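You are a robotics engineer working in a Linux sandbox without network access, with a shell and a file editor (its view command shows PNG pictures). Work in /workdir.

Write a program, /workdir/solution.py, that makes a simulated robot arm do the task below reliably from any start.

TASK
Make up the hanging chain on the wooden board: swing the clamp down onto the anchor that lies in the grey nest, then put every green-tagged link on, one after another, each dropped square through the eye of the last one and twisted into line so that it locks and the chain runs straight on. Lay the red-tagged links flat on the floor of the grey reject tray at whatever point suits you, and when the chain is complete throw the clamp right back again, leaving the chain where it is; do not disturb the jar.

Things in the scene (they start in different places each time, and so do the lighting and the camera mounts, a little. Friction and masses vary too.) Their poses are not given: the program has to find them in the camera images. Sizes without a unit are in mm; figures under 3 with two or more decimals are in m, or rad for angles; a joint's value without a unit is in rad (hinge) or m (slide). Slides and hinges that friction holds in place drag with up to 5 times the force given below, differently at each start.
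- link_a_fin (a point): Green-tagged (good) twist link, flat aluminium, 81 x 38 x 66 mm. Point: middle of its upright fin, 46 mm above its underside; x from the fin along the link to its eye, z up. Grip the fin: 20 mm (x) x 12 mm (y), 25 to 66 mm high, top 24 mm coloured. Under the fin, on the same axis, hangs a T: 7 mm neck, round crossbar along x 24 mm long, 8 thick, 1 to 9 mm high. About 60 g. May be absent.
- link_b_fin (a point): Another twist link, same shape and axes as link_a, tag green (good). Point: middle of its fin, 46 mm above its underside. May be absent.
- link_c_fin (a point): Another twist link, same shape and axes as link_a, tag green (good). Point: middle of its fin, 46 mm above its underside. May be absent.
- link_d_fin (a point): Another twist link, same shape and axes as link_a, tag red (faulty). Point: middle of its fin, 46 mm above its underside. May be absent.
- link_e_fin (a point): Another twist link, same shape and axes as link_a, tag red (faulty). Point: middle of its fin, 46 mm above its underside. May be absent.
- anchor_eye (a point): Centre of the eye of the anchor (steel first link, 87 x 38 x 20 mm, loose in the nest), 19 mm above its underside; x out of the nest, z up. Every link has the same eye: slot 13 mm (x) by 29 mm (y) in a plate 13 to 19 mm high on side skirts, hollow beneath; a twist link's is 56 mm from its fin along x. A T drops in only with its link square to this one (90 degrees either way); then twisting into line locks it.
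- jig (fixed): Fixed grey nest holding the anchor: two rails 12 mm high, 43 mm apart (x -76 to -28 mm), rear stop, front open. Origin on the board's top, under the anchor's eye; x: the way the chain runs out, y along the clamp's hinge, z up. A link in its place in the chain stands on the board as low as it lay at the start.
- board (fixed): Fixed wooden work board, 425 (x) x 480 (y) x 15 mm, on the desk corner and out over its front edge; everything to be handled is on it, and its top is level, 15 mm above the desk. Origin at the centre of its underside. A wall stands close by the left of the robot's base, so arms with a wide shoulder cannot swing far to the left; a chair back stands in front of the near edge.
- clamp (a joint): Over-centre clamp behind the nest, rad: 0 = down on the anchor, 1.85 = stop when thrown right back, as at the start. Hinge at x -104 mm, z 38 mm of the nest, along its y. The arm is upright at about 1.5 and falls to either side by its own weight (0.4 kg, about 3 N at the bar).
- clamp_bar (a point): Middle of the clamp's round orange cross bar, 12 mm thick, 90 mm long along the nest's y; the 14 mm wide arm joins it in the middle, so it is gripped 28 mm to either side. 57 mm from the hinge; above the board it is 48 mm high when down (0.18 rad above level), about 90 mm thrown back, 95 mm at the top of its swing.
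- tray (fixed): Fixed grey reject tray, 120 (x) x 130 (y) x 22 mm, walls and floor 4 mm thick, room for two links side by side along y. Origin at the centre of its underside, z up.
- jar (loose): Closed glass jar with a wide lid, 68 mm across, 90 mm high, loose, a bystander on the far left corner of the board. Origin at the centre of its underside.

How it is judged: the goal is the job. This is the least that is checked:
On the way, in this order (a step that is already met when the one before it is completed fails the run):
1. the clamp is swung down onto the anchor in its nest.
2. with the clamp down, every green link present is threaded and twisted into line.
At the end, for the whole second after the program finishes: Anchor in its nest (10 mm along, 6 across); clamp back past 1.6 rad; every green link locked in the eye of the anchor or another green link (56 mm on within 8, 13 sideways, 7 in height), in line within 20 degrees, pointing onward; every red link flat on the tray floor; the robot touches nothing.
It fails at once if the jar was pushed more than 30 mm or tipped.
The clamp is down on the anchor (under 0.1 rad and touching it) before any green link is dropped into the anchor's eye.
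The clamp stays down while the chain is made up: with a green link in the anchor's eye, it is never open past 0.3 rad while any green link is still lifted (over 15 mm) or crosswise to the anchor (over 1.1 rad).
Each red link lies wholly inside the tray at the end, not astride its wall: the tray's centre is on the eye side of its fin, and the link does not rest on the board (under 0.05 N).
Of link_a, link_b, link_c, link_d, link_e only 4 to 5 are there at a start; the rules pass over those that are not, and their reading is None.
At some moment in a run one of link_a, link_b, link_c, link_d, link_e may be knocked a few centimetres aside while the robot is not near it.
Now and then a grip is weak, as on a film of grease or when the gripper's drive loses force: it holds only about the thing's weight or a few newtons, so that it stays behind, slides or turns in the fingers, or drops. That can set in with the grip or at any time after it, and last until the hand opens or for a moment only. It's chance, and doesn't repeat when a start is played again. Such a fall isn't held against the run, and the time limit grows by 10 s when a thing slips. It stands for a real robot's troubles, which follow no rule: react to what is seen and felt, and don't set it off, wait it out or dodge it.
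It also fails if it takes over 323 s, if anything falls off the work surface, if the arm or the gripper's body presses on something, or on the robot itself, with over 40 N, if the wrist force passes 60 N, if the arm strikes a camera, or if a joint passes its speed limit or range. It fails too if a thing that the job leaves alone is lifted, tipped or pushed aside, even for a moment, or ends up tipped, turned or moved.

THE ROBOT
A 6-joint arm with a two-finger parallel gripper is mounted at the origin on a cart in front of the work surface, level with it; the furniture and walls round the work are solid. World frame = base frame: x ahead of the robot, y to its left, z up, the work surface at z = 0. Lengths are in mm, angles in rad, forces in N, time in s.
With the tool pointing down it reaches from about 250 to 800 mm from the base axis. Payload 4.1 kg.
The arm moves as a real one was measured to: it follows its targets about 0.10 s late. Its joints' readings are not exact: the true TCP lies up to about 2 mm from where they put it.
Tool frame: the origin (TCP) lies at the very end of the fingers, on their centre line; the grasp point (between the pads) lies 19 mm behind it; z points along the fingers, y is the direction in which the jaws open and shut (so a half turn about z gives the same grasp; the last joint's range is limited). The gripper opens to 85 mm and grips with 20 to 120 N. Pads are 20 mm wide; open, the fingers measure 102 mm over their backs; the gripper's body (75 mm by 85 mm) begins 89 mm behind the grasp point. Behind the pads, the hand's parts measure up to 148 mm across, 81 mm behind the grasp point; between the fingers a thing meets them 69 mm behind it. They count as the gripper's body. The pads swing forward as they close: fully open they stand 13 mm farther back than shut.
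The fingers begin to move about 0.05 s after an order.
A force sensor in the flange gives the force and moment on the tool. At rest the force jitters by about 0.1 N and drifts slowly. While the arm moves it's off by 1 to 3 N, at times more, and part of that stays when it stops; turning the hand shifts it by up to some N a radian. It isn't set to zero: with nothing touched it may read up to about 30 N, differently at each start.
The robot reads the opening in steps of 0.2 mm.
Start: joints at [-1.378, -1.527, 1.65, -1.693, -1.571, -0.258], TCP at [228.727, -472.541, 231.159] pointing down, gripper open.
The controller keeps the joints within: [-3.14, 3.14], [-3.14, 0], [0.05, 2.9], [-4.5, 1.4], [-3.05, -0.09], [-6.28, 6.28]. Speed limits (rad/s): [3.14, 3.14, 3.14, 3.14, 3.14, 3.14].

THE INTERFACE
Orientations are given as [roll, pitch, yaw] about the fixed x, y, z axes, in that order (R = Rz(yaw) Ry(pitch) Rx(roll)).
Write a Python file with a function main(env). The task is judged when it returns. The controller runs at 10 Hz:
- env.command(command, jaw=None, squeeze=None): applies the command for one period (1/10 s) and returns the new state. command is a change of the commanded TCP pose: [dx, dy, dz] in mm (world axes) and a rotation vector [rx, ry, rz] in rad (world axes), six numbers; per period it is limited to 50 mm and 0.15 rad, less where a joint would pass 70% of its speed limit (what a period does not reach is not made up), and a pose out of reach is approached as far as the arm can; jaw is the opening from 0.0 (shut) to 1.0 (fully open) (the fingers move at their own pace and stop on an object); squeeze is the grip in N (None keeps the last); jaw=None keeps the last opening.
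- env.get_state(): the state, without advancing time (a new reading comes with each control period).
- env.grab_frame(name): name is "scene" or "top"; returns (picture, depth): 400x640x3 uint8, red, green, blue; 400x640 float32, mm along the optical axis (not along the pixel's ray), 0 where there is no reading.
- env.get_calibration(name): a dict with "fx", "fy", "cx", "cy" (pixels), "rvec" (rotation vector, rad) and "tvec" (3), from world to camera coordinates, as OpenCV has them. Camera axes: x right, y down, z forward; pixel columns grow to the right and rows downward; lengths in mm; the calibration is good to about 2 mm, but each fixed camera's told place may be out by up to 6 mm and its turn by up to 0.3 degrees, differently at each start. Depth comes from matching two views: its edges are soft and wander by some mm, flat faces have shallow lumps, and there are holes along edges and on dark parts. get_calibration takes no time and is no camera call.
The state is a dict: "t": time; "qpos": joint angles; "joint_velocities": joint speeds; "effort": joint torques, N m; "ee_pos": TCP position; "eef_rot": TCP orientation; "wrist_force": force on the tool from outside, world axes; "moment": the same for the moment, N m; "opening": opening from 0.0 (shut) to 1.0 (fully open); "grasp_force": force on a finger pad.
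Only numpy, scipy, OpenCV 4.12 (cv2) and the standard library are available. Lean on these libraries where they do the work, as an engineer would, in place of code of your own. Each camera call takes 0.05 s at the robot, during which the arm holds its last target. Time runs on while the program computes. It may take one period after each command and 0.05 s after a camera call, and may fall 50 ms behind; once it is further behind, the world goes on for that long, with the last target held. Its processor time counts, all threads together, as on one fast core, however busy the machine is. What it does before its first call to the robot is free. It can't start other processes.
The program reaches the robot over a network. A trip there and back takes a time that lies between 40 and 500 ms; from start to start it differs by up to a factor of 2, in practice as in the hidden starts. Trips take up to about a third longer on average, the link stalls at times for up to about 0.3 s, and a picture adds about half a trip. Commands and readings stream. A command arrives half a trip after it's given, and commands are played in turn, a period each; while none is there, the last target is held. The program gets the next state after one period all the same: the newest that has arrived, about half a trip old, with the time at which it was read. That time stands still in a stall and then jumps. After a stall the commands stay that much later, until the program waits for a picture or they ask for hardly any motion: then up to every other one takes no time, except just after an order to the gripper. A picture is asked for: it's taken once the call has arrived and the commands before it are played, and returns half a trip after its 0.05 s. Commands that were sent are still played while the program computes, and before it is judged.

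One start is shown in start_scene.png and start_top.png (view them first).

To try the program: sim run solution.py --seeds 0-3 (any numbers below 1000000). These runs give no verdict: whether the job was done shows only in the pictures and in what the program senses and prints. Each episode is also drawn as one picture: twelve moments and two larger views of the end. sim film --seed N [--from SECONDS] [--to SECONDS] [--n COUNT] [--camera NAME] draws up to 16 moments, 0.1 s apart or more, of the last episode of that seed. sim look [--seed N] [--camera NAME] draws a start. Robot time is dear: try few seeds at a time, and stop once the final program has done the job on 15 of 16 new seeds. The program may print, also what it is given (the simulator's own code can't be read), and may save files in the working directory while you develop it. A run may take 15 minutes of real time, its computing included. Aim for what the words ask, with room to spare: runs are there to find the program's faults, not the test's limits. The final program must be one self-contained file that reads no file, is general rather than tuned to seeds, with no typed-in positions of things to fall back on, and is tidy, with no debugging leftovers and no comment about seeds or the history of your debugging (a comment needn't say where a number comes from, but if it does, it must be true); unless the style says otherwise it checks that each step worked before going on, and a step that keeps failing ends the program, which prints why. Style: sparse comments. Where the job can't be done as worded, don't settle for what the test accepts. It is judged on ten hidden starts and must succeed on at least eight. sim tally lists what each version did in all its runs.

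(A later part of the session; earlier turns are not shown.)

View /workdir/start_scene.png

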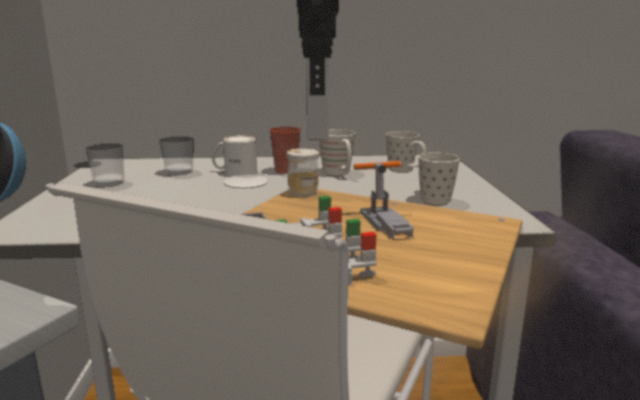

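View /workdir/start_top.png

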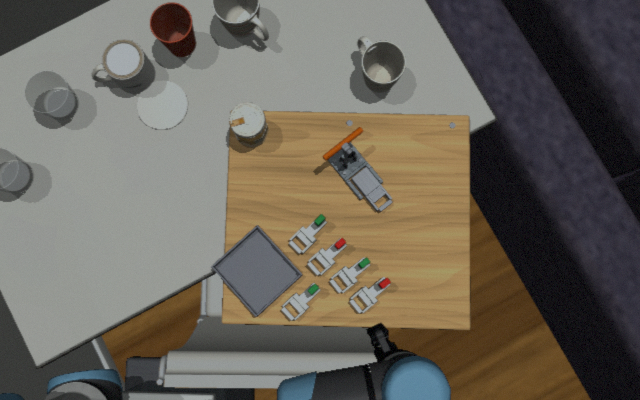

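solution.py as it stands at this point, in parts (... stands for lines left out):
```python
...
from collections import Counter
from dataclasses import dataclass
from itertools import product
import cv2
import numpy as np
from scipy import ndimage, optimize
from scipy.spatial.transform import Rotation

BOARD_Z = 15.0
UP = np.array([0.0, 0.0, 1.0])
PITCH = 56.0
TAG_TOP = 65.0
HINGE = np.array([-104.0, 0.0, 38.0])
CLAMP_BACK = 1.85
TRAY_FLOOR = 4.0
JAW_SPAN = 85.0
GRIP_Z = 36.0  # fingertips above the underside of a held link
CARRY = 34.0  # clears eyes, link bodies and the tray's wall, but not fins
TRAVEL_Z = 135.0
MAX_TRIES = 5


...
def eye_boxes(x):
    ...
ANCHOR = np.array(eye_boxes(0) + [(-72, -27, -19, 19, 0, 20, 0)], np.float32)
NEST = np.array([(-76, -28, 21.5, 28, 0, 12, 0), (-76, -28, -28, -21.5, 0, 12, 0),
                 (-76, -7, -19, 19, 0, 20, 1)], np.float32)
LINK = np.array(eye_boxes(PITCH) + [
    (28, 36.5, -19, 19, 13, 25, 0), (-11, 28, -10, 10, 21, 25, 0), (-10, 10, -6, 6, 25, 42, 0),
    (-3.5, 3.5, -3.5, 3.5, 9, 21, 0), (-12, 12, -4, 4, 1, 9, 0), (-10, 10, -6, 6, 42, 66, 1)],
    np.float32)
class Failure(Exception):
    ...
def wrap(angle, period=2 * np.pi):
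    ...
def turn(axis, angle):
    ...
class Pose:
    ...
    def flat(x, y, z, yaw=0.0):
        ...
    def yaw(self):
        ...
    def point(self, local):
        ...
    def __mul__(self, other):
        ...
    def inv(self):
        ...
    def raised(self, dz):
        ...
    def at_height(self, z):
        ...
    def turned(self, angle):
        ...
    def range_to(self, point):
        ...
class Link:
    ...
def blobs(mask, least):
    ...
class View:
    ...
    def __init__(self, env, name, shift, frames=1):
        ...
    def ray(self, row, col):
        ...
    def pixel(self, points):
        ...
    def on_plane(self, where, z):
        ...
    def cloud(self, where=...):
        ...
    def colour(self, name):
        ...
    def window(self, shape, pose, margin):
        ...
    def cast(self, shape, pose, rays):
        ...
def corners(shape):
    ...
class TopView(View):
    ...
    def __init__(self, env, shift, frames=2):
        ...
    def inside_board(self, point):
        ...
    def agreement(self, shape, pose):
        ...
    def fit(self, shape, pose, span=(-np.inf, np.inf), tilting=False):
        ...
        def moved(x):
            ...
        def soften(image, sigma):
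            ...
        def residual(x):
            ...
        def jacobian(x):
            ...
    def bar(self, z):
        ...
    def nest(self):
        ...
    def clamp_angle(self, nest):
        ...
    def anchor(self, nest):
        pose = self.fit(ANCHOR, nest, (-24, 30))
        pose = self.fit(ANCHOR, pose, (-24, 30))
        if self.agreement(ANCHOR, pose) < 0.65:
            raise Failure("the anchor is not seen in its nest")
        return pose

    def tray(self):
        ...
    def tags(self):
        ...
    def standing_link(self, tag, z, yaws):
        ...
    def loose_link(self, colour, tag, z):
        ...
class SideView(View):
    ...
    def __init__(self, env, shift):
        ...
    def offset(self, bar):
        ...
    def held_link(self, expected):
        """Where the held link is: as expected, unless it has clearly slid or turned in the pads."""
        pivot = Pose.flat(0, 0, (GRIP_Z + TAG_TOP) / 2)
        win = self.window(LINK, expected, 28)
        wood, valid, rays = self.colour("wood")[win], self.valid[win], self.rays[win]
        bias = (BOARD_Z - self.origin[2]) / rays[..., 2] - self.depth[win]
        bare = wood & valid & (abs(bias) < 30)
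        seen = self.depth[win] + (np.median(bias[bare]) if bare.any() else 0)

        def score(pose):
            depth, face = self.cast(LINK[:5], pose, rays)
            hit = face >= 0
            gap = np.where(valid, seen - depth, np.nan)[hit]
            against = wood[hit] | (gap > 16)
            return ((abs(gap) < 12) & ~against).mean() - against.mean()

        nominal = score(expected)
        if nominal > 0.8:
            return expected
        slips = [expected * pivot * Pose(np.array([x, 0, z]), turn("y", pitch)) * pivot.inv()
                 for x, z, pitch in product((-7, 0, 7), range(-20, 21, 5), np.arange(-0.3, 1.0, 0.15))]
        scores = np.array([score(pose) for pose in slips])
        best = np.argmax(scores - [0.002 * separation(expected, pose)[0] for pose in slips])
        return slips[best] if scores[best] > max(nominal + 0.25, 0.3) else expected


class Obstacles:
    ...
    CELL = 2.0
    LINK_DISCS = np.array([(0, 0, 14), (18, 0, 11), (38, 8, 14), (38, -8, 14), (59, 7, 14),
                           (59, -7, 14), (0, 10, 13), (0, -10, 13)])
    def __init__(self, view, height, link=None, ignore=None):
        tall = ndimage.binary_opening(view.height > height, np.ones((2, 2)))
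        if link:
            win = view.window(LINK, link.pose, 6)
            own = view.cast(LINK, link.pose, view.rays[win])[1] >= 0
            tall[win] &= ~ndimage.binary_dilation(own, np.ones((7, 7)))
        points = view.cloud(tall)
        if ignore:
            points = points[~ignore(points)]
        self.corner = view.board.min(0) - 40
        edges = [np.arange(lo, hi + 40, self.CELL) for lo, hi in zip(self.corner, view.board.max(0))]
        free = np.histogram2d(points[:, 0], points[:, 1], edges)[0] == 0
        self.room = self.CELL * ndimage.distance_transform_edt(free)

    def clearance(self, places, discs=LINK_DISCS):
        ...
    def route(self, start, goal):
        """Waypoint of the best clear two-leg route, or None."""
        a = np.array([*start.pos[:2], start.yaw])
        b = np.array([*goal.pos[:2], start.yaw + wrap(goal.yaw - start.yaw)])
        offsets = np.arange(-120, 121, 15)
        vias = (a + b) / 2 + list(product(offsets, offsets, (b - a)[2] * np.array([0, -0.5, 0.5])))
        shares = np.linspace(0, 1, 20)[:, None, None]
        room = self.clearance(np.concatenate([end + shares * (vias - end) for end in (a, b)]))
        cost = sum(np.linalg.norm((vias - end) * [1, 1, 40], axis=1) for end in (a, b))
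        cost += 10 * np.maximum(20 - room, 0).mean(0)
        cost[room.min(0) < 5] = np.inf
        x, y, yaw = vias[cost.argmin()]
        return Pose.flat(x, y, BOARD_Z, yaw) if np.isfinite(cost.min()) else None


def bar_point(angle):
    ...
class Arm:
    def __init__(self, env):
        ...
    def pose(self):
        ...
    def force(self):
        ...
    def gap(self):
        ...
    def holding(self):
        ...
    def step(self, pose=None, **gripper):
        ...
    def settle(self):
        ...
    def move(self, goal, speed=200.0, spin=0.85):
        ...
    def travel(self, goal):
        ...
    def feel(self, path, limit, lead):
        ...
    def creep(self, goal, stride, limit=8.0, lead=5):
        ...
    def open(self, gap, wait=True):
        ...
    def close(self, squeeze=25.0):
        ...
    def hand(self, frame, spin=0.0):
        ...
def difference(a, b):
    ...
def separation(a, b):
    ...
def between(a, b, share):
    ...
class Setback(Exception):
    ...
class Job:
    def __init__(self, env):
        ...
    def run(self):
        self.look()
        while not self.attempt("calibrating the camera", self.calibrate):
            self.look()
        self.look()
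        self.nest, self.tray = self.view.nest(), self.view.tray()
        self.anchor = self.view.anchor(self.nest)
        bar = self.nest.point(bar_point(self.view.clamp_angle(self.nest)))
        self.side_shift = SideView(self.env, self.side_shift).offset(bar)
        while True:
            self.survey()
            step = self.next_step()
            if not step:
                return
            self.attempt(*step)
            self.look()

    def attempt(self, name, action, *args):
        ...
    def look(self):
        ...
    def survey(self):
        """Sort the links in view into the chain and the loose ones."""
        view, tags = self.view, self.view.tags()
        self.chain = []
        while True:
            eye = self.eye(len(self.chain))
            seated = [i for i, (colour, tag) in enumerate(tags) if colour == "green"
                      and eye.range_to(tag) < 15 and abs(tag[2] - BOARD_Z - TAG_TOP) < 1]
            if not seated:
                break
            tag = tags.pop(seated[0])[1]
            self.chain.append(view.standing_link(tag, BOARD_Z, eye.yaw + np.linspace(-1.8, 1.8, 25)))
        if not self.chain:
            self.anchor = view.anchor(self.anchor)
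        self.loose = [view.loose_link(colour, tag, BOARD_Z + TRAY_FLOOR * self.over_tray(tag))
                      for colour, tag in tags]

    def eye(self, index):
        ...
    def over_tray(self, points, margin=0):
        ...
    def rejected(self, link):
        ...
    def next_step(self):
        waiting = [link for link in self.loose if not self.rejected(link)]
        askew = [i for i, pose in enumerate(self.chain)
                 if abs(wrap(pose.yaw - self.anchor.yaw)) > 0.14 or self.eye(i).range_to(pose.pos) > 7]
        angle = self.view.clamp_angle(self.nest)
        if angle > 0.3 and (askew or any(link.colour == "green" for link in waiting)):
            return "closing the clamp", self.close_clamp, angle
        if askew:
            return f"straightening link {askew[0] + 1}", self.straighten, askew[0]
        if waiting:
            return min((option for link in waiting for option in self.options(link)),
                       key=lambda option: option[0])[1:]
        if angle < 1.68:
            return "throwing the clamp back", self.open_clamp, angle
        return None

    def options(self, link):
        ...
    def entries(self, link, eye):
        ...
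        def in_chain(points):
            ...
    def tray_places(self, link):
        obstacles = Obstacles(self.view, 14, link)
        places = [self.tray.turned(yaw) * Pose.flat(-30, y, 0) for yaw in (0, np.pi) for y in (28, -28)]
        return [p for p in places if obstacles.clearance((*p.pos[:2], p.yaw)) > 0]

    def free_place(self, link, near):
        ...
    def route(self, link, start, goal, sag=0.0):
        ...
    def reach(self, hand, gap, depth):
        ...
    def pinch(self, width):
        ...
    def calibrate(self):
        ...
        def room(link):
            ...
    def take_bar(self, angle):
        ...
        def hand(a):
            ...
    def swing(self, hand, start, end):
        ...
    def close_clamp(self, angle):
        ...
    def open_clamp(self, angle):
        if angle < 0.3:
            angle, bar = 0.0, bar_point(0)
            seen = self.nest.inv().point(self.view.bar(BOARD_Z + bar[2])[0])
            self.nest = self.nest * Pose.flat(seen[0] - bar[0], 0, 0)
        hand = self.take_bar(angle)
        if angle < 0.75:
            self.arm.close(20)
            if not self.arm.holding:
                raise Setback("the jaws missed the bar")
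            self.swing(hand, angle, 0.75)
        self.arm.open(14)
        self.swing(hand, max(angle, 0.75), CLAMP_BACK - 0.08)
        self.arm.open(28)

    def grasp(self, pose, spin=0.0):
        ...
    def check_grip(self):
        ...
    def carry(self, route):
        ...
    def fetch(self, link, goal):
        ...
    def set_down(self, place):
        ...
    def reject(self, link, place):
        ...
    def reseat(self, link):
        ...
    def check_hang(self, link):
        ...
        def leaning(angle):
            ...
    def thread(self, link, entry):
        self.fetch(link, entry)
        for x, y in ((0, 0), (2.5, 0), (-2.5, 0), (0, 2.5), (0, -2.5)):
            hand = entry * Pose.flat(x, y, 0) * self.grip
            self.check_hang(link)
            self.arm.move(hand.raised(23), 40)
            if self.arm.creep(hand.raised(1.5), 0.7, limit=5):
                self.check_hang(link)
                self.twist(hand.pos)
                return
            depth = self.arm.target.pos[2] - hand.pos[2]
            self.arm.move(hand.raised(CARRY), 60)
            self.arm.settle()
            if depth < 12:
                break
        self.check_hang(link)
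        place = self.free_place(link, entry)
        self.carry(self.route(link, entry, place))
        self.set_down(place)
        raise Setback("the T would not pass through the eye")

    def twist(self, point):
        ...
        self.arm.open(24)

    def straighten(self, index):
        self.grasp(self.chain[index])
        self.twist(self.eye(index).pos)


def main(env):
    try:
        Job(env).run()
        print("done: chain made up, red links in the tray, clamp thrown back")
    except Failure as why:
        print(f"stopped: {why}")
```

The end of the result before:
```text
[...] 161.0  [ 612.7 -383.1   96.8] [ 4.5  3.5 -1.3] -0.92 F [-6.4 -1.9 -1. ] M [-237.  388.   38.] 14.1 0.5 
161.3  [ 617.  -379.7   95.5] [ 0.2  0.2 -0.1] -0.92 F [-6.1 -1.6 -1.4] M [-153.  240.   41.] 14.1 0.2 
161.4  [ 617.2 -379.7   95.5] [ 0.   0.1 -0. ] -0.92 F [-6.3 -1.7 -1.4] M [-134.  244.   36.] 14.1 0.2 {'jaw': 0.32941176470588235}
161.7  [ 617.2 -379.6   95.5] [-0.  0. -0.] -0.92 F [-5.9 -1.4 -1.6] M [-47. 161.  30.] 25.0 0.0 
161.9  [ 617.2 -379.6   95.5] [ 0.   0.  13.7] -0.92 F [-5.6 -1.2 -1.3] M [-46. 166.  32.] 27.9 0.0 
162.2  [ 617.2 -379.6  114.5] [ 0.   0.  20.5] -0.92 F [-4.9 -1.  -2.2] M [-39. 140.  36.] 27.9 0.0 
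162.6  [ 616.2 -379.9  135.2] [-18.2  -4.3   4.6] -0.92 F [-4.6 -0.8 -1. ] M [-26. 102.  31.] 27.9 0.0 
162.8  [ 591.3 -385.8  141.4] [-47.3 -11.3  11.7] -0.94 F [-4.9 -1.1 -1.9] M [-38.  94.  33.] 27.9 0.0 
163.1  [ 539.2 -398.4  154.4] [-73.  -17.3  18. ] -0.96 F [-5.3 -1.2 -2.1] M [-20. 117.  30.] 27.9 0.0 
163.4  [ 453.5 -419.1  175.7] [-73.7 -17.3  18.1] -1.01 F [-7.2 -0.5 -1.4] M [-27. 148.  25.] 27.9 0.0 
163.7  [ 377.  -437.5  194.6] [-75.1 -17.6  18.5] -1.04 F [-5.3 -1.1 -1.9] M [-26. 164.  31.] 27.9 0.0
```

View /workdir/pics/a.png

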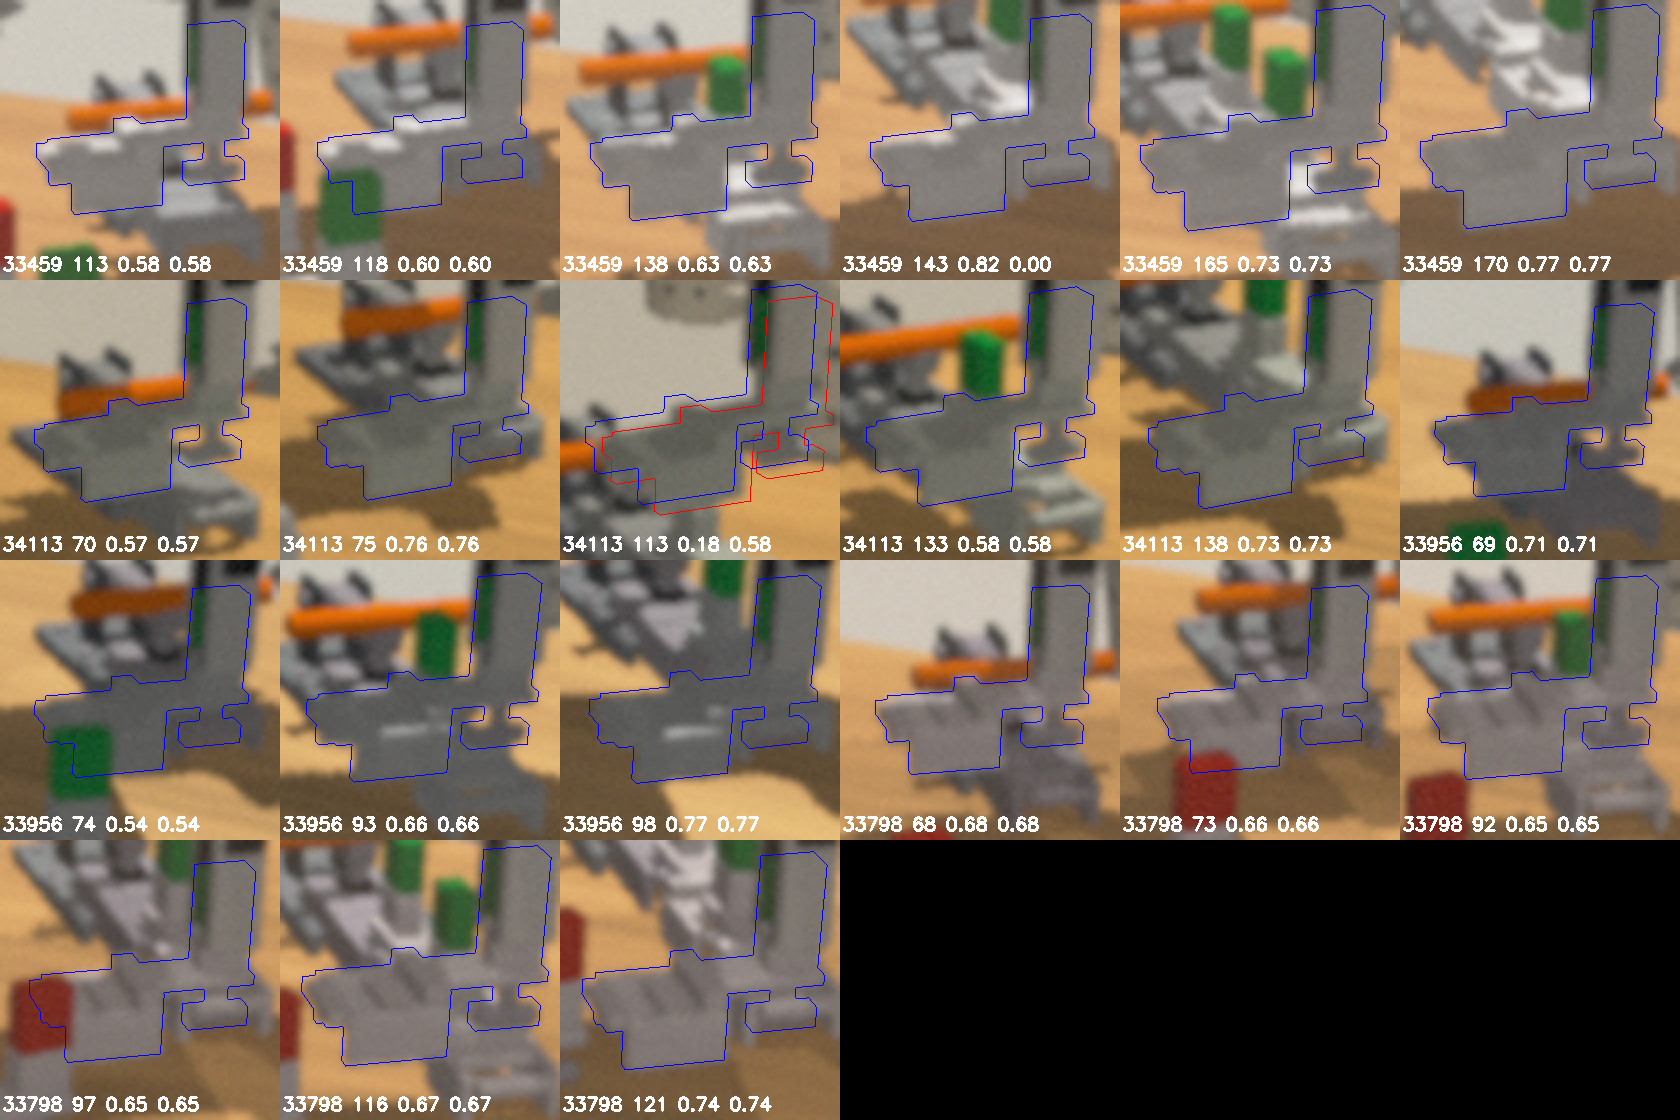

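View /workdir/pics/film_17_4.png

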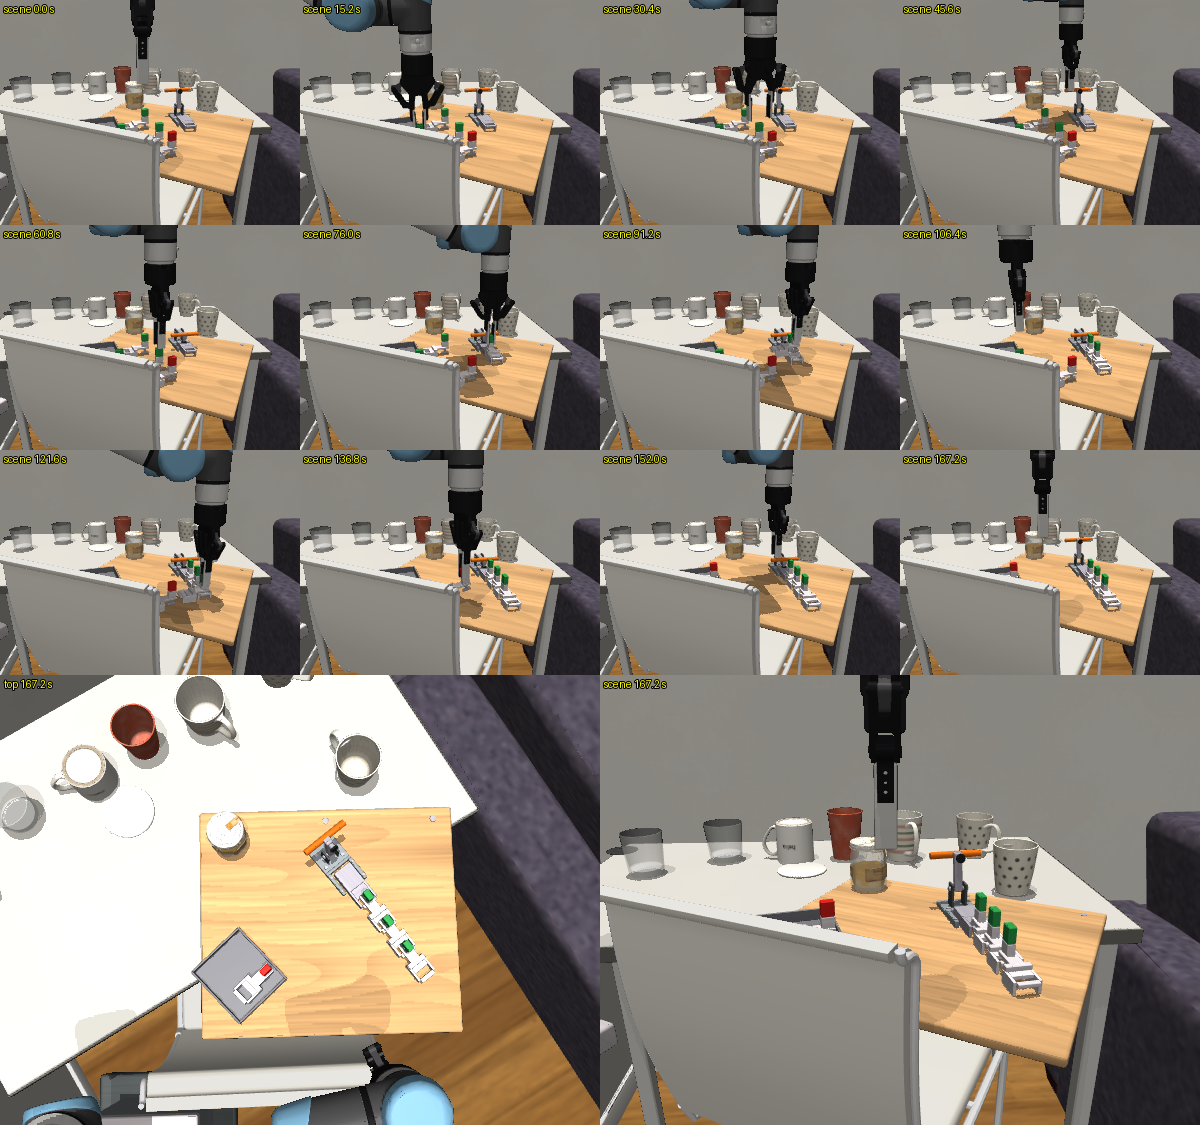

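```bash
cd /workdir; python3 - <<'E'
s=open('solution.py').read()
def R(a,b):
    global s
    assert s.count(a)==1,a
    s=s.replace(a,b)
R('''        self.swing(hand, max(angle, 0.75), CLAMP_BACK - 0.08)
''','''        self.swing(hand, max(angle, 0.75), CLAMP_BACK - 0.1)
        to_stop = [hand(CLAMP_BACK + a) for a in np.arange(-0.09, 0.15, 0.01)]
        self.arm.feel(to_stop, 4, 4)
''')
R("if angle > 0.3 and","if angle > CLAMP_DOWN and");R("if angle < 0.3:","if angle <= CLAMP_DOWN:")
R("CLAMP_BACK = 1.85\n","CLAMP_BACK = 1.85\nCLAMP_DOWN = 0.2  # seen from above, the bar hardly moves below this angle\n")
R("Pose.flat(-30, y, 0)","Pose.flat(-27, y, 0)")
R('''        if self.agreement(ANCHOR, pose) < 0.65:
            raise Failure("the anchor is not seen in its nest")
        return pose
''','''        return pose if self.agreement(ANCHOR, pose) > 0.7 else None
''')
R('''        self.anchor = self.view.anchor(self.nest)
''','''        self.anchor = self.view.anchor(self.nest)
        if not self.anchor:
            raise Failure("the anchor is not seen in its nest")
''')
R("view.anchor(self.anchor)","view.anchor(self.nest) or self.anchor")
R('''        cost[room.min(0) < 5] = np.inf
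''','''        cost[(room.min(0) < 5) | [self.view.inside_board(via) < 55 for via in vias]] = np.inf
''')
R("        self.corner = view.board.min(0) - 40\n","        self.view, self.corner = view, view.board.min(0) - 40\n")
R("ndimage.binary_dilation(own, np.ones((7, 7)))","ndimage.binary_dilation(own, np.ones((9, 9)))")
R('''        self.fetch(link, entry)
''','''        self.fetch(link, entry)
        self.arm.creep((entry * self.grip).raised(CARRY), 3.0)
''')
R("if nominal > 0.8:","if nominal > 0.6:")
open('solution.py','w').write(s)
s=open('dbg.py').read()
R("def main(env):",'''_c=Job.carry
def cc(s,r):
    if r[0].pos[2]>50:print('      HIGH',r[0].pos[2])
    _c(s,r)
Job.carry=cc
def main(env):''')
open('dbg.py','w').write(s)
E
cat solution.py dbg.py > dev.py; sim run dev.py --seeds 5-12 > o.txt; cat o.txt
```

```text
seed 5: ran (220.73 s, 10.32 s of it while the program computed)
  peaks (forces smoothed over 0.04 s; joint_speed as a share of its limit): {'wrist_N': 41.78, 'joint_speed': 0.53}
  printed:
    0 s: calibrating the camera
          shift [ 0.5 -0.2  0. ] [ 0.2 -1.1 -1. ] anchor [-0.9 -0.1  0. ]
          clamp 1.69 chain loose g0.83 g0.86 g0.84 r0.87
    20 s: closing the clamp
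          clamp -0.03 chain loose g0.83 g0.86 g0.85 r0.88
    38 s: threading link 1
        the link slipped out of the fingers
          clamp -0.03 chain loose g0.81 g0.86 g0.85 r0.88
    50 s: threading link 1
        the link resists being twisted
          clamp -0.02 chain [  0.5  -0.6 -26.7] loose g0.86 g0.84 r0.89
    75 s: straightening link 1
          clamp -0.02 chain [-0.2 -0.6  0.3] loose g0.87 g0.83 r0.88
    88 s: threading link 2
        the link resists being twisted
          clamp -0.02 chain [ 0.4 -0.6  0.1] [-0.4 -0.1 22.4] loose g0.84 r0.87
    116 s: straightening link 2
          clamp -0.04 chain [ 0.3 -0.6 -0.2] [-0.1 -0.7  0.4] loose g0.84 r0.88
    129 s: rejecting red link 1
        the link slipped out of the fingers
          clamp -0.02 chain [ 0.3 -0.6  0.1] [-0.1 -1.   0.4] loose g0.83 r0.85
    144 s: threading link 3
        the link resists being twisted
          clamp -0.02 chain [ 0.4 -0.6 -0.1] [ 0.2 -0.8  0.3] [ -0.1  -0.4 -23. ] loose r0.85
    168 s: straightening link 3
          clamp -0.02 chain [ 0.3 -0.6 -0.2] [ 0.3 -0.7  0.4] [-0.5 -1.   0.2] loose r0.83
    181 s: rejecting red link 1
          clamp -0.02 chain [ 0.3 -0.7 -0.2] [ 0.3 -0.7  0.1] [-0.5 -0.8  0.1] loose r[-27.7  28.6]0.83
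    198 s: throwing the clamp back
          clamp 1.84 chain [ 0.3 -0.6  0.1] [ 0.3 -1.   0.2] [-0.5 -0.8  0.2] loose r[-27.7  28.6]0.84
    done: chain made up, red links in the tray, clamp thrown back
    data/r33868.pkl
seed 6: ran (197.47 s, 9.46 s of it while the program computed)
  peaks (forces smoothed over 0.04 s; joint_speed as a share of its limit): {'wrist_N': 9.05, 'joint_speed': 0.51}
  printed:
    0 s: calibrating the camera
        corrected by 3.0 mm, which needs confirming
    22 s: calibrating the camera
          shift [-1.5  2.7  0. ] [-0.9 -2.1 -4.8] anchor [ 5.4 -1.6  0. ]
          clamp 1.70 chain loose g0.88 g0.83 g0.86 r0.88 r0.87
    42 s: closing the clamp
          clamp -0.10 chain loose g0.84 g0.87 g0.85 r0.88 r0.87
    59 s: threading link 1
          clamp -0.10 chain [-0.6 -0.2  0.4] loose g0.86 g0.85 r0.88 r0.87
    83 s: threading link 2
          clamp -0.10 chain [-0.3 -0.2  0.2] [-1.3  0.1  0.3] loose g0.86 r0.89 r0.87
    114 s: rejecting red link 1
          clamp -0.10 chain [-0.2 -0.2  0.2] [-1.3  0.2  0.3] loose g0.88 r[-26.5  28.7]0.83 r0.87
    132 s: threading link 3
          clamp -0.10 chain [-0.2 -0.2  0.2] [-1.1  0.2  0.2] [-0.7  0.4  0.5] loose r0.87 r[-26.6  28.7]0.85
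    157 s: rejecting red link 2
          clamp -0.10 chain [-0.2 -0.2  0.2] [-1.1  0.1  0.2] [-0.8  0.3  0.5] loose r[-26.8  28.8]0.83 r[-26.3 -27.3]0.79
    175 s: throwing the clamp back
          clamp 1.86 chain [-0.3 -0.2  0.3] [-1.1  0.1  0.1] [-0.7  0.4  0.4] loose r[-26.5  28.7]0.83 r[-26.3 -27.3]0.82
    done: chain made up, red links in the tray, clamp thrown back
    data/r36726.pkl
seed 7: ran (211.23 s, 10.39 s of it while the program computed)
  peaks (forces smoothed over 0.04 s; joint_speed as a share of its limit): {'wrist_N': 12.36, 'joint_speed': 0.52}
  printed:
    0 s: calibrating the camera
        corrected by 2.8 mm, which needs confirming
    24 s: calibrating the camera
          shift [-3.1  0.1  0. ] [0.1 1.6 2.3] anchor [0.9 0.6 0. ]
          clamp 1.82 chain loose g0.87 g0.89 g0.88 r0.86 r0.87
    46 s: closing the clamp
          clamp -0.06 chain loose g0.88 g0.86 g0.86 r0.86 r0.87
    65 s: threading link 1
          clamp -0.07 chain [-0.5 -0.7  0.4] loose g0.85 g0.88 r0.87 r0.85
    91 s: threading link 2
          clamp -0.07 chain [-0.1 -0.6  0.1] [-1.2 -0.1  0.7] loose g0.85 r0.87 r0.87
    118 s: rejecting red link 1
          clamp -0.07 chain [-0.1 -0.6  0.2] [-1.1 -0.2  0.7] loose g0.85 r[-26.6  29.3]0.83 r0.86
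    138 s: threading link 3
          HIGH 91.0
          clamp -0.06 chain [-0.1 -0.6  0.2] [-0.7 -0.3  0.6] [-1.1 -0.2  0.3] loose r[-26.5  29.3]0.83 r0.87
    167 s: rejecting red link 2
          clamp -0.07 chain [-0.1 -0.7  0.3] [-0.8 -0.1  0.7] [-1.1 -0.5  0.2] loose r[-26.6  29.3]0.81 r[-26.6 -26.5]0.82
    186 s: throwing the clamp back
          clamp 1.84 chain [-0.1 -0.6  0.2] [-0.8 -0.4  0.7] [-1.1 -0.2  0.3] loose r[-26.5  29.4]0.84 r[-26.6 -26.5]0.83
    done: chain made up, red links in the tray, clamp thrown back
    data/r36196.pkl
seed 8: ran (145.12 s, 9.97 s of it while the program computed)
  peaks (forces smoothed over 0.04 s; joint_speed as a share of its limit): {'wrist_N': 13.05, 'joint_speed': 0.51}
  printed:
    0 s: calibrating the camera
        corrected by 2.2 mm, which needs confirming
    20 s: calibrating the camera
          shift [0.4 2.3 0. ] [-1.5  0.5 -3.4] anchor [ 4.5 -1.2  0. ]
          clamp 1.83 chain loose g0.88 g0.87 r0.87 r0.87
    40 s: closing the clamp
          clamp -0.10 chain loose g0.88 g0.87 r0.87 r0.87
    57 s: threading link 1
          clamp -0.08 chain [0.  0.1 0.1] loose g0.88 r0.88 r0.86
    81 s: rejecting red link 1
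          clamp -0.08 chain [-0.   0.   0.1] loose g0.88 r[-27.2  28.2]0.82 r0.87
    99 s: threading link 2
        the fingers met something on the way down
          clamp -0.09 chain [0.  0.1 0.1] loose g0.88 r[-27.1  28.2]0.82 r0.86
    107 s: threading link 2
        the fingers met something on the way down
          clamp -0.10 chain [0.  0.1 0.1] loose g0.88 r[-27.1  28.2]0.81 r0.87
    116 s: threading link 2
        the fingers met something on the way down
          clamp -0.10 chain [0.  0.  0.1] loose g0.88 r[-27.2  28.2]0.83 r0.87
    125 s: threading link 2
        the fingers met something on the way down
          clamp -0.09 chain [0.  0.  0.1] loose g0.88 r[-27.1  28.2]0.81 r0.87
    134 s: threading link 2
        the fingers met something on the way down
          clamp -0.10 chain [0.  0.  0.2] loose g0.88 r[-27.1  28.1]0.82 r0.87
    stopped: threading link 2 did not work in 5 tries
    data/r34195.pkl
seed 9: ran (230.69 s, 9.53 s of it while the program computed)
  peaks (forces smoothed over 0.04 s; joint_speed as a share of its limit): {'wrist_N': 12.23, 'joint_speed': 0.54}
  printed:
    0 s: calibrating the camera
        corrected by 7.9 mm, which needs confirming
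    21 s: calibrating the camera
          shift [-7.4 -2.1  0. ] [ 0.2 -2.6 -2.7] anchor [3.5 1.3 0. ]
          clamp 1.81 chain loose g0.89 g0.87 g0.88 r0.86
    41 s: closing the clamp
          clamp -0.06 chain loose g0.89 g0.86 g0.88 r0.87
    58 s: threading link 1
          HIGH 58.0716989803173
        the link slipped in the fingers (turned 0.15 rad, 9 mm low)
          clamp -0.03 chain loose g0.87 g0.88 g0.88 r0.87
    82 s: threading link 1
          clamp -0.04 chain [ 0.2 -0.3  0.3] loose g0.86 g0.86 r0.87
    105 s: threading link 2
          HIGH 54.00000000000001
        the link slipped in the fingers (turned 0.00 rad, 5 mm low)
          clamp -0.04 chain [ 0.2 -0.3  0.5] loose g0.87 g0.89 r0.86
    132 s: threading link 2
          clamp -0.05 chain [ 0.4 -0.4  0.6] [-0.2 -0.5  0.5] loose g0.87 r0.87
    161 s: threading link 3
          clamp -0.04 chain [ 0.3 -0.2  0.5] [-0.  -0.4  0.6] [ 0.2 -0.6  0.3] loose r0.87
    192 s: rejecting red link 1
          clamp -0.05 chain [ 0.3 -0.2  0.5] [ 0.  -0.6  0.5] [ 0.1 -0.4  0.3] loose r[-27.8  28.1]0.82
    209 s: throwing the clamp back
          clamp 1.85 chain [ 0.5 -0.4  0.3] [-0.1 -0.3  0.4] [ 0.1 -0.2  0.3] loose r[-27.9  28.1]0.83
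    done: chain made up, red links in the tray, clamp thrown back
    data/r33444.pkl
seed 10: ran (231.12 s, 8.76 s of it while the program computed)
  peaks (forces smoothed over 0.04 s; joint_speed as a share of its limit): {'wrist_N': 12.55, 'joint_speed': 0.56}
  printed:
    0 s: calibrating the camera
        the link moved after it was centred
    22 s: calibrating the camera
        corrected by 2.3 mm, which needs confirming
    44 s: calibrating the camera
          shift [-0.6 -2.4  0. ] [-0.8 -1.8 -4.3] anchor [ 2.1 -0.9  0. ]
          clamp 1.76 chain loose g0.88 g0.88 r0.88 r0.87
    66 s: closing the clamp
          clamp -0.04 chain loose g0.87 g0.87 r0.88 r0.86
    84 s: threading link 1
        the link resists being twisted
          clamp -0.04 chain [ -0.1  -0.1 -27.1] loose g0.89 r0.87 r0.87
    109 s: straightening link 1
          clamp -0.04 chain [-0.4 -0.5  0.2] loose g0.88 r0.87 r0.86
    124 s: threading link 2
        the link resists being twisted
          clamp -0.04 chain [ 0.  -0.6  0.1] [ -0.6  -0.2 -19.1] loose r0.88 r0.86
    155 s: straightening link 2
          clamp -0.04 chain [ 0.3 -0.5  0.1] [-0.5 -0.6  0.1] loose r0.87 r0.87
    169 s: rejecting red link 1
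          clamp -0.04 chain [ 0.3 -0.5 -0.2] [-0.5 -0.4  0.2] loose r[-27.2  28.8]0.81 r0.87
    188 s: rejecting red link 2
          clamp -0.04 chain [ 0.3 -0.5 -0.1] [-0.5 -0.6  0.2] loose r[-27.3 -27.6]0.80 r[-27.3  28.7]0.82
    207 s: throwing the clamp back
          clamp 1.84 chain [ 0.3 -0.6  0. ] [-0.6 -0.6  0.2] loose r[-27.2 -27.4]0.82 r[-27.4  28.6]0.83
    done: chain made up, red links in the tray, clamp thrown back
    data/r35170.pkl
seed 11: ran (171.63 s, 7.75 s of it while the program computed)
  peaks (forces smoothed over 0.04 s; joint_speed as a share of its limit): {'wrist_N': 13.87, 'joint_speed': 0.5}
  printed:
    0 s: calibrating the camera
        corrected by 6.3 mm, which needs confirming
    20 s: calibrating the camera
          shift [6.7 0.7 0. ] [ 1.9 -1.1  3.4] anchor [-0.   0.4  0. ]
          clamp 1.81 chain loose g0.89 g0.85 g0.88 r0.87
    39 s: closing the clamp
          clamp -0.05 chain loose g0.88 g0.87 g0.85 r0.87
    56 s: threading link 1
          clamp -0.06 chain [ 0.1 -0.6  0.5] loose g0.89 g0.84 r0.88
    80 s: rejecting red link 1
          clamp -0.06 chain [ 0.1 -0.6  0.6] loose g0.89 g0.85 r[-26.8  28.9]0.84
    98 s: threading link 2
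          HIGH 91.0
          clamp -0.06 chain [ 0.5 -0.7  0.5] [-0.3 -0.5  0.7] loose g0.86 r[-26.8  28.9]0.84
    125 s: threading link 3
          clamp -0.05 chain [ 0.4 -0.6 -0. ] [-0.  -0.1  0.6] [-0.1 -0.3  0.7] loose r[-26.8  29. ]0.83
    149 s: throwing the clamp back
          clamp 1.85 chain [ 0.5 -0.6  0.1] [-0.2 -0.2  0.2] [-0.   0.1  0.7] loose r[-26.8  28.9]0.84
    done: chain made up, red links in the tray, clamp thrown back
    data/r34870.pkl
seed 12: ran (246.11 s, 12.49 s of it while the program computed)
  peaks (forces smoothed over 0.04 s; joint_speed as a share of its limit): {'wrist_N': 14.17, 'joint_speed': 0.47}
  printed:
    0 s: calibrating the camera
        corrected by 4.5 mm, which needs confirming
    22 s: calibrating the camera
          shift [-0.5 -4.5  0. ] [ 0.1 -0.5 -0.4] anchor [ 1.3 -1.8  0. ]
          clamp 1.67 chain loose g0.85 g0.85 g0.86 r0.86 r0.86
    43 s: closing the clamp
          clamp -0.10 chain loose g0.86 g0.86 g0.87 r0.86 r0.88
    61 s: threading link 1
        the link resists being twisted
          clamp -0.10 chain [ 0.3  0.2 -7.1] loose g0.84 g0.86 r0.87 r0.88
    88 s: rejecting red link 1
        the link slipped out of the fingers
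          clamp -0.10 chain [ 0.3  0.2 -7.1] loose g0.85 g0.87 r0.86 r0.86
    101 s: rejecting red link 1
          clamp -0.10 chain [ 0.3  0.1 -7. ] loose g0.85 g0.87 r[-27.6  28.8]0.80 r0.85
    119 s: threading link 2
          HIGH 91.0
        the link resists being twisted
          clamp -0.10 chain [ 0.9 -0.  -7.1] [  0.3   0.4 -26.7] loose g0.87 r[-27.6  28.8]0.79 r0.86
    146 s: straightening link 2
          clamp -0.10 chain [ 1.   0.1 -7.2] [-0.9 -0.2  0.1] loose g0.87 r[-27.6  28.8]0.81 r0.86
    161 s: threading link 3
          HIGH 91.0
        the link resists being twisted
          clamp -0.10 chain [ 1.   0.2 -7.3] [-0.6 -0.3  0.2] [  0.4  -0.2 -19.1] loose r[-27.6  28.8]0.79 r0.86
    188 s: straightening link 3
          clamp -0.10 chain [ 0.9  0.2 -7.3] [-0.4 -0.3  0.1] [-0.2 -0.2  0. ] loose r[-27.6  28.8]0.81 r0.86
    202 s: rejecting red link 2
          clamp -0.10 chain [ 1.   0.2 -7.3] [-0.4 -0.2 -0. ] [-0.1 -0.2  0.1] loose r[-28.1 -27.2]0.85 r[-27.6  28.8]0.79
    222 s: throwing the clamp back
          clamp 1.84 chain [ 0.9  0.2 -7.3] [-0.5 -0.2 -0. ] [-0.1 -0.2  0.1] loose r[-28.2 -27.1]0.85 r[-27.6  28.8]0.78
    done: chain made up, red links in the tray, clamp thrown back
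    data/r36395.pkl
seed 5 drawn, picture: /workdir/pics/film_25_5.png
seed 6 drawn, picture: /workdir/pics/film_25_6.png
seed 7 drawn, picture: /workdir/pics/film_25_7.png
seed 8 drawn, picture: /workdir/pics/film_25_8.png
seed 9 drawn, picture: /workdir/pics/film_25_9.png
seed 10 drawn, picture: /workdir/pics/film_25_10.png
seed 11 drawn, picture: /workdir/pics/film_25_11.png
seed 12 drawn, picture: /workdir/pics/film_25_12.png
8 run
```

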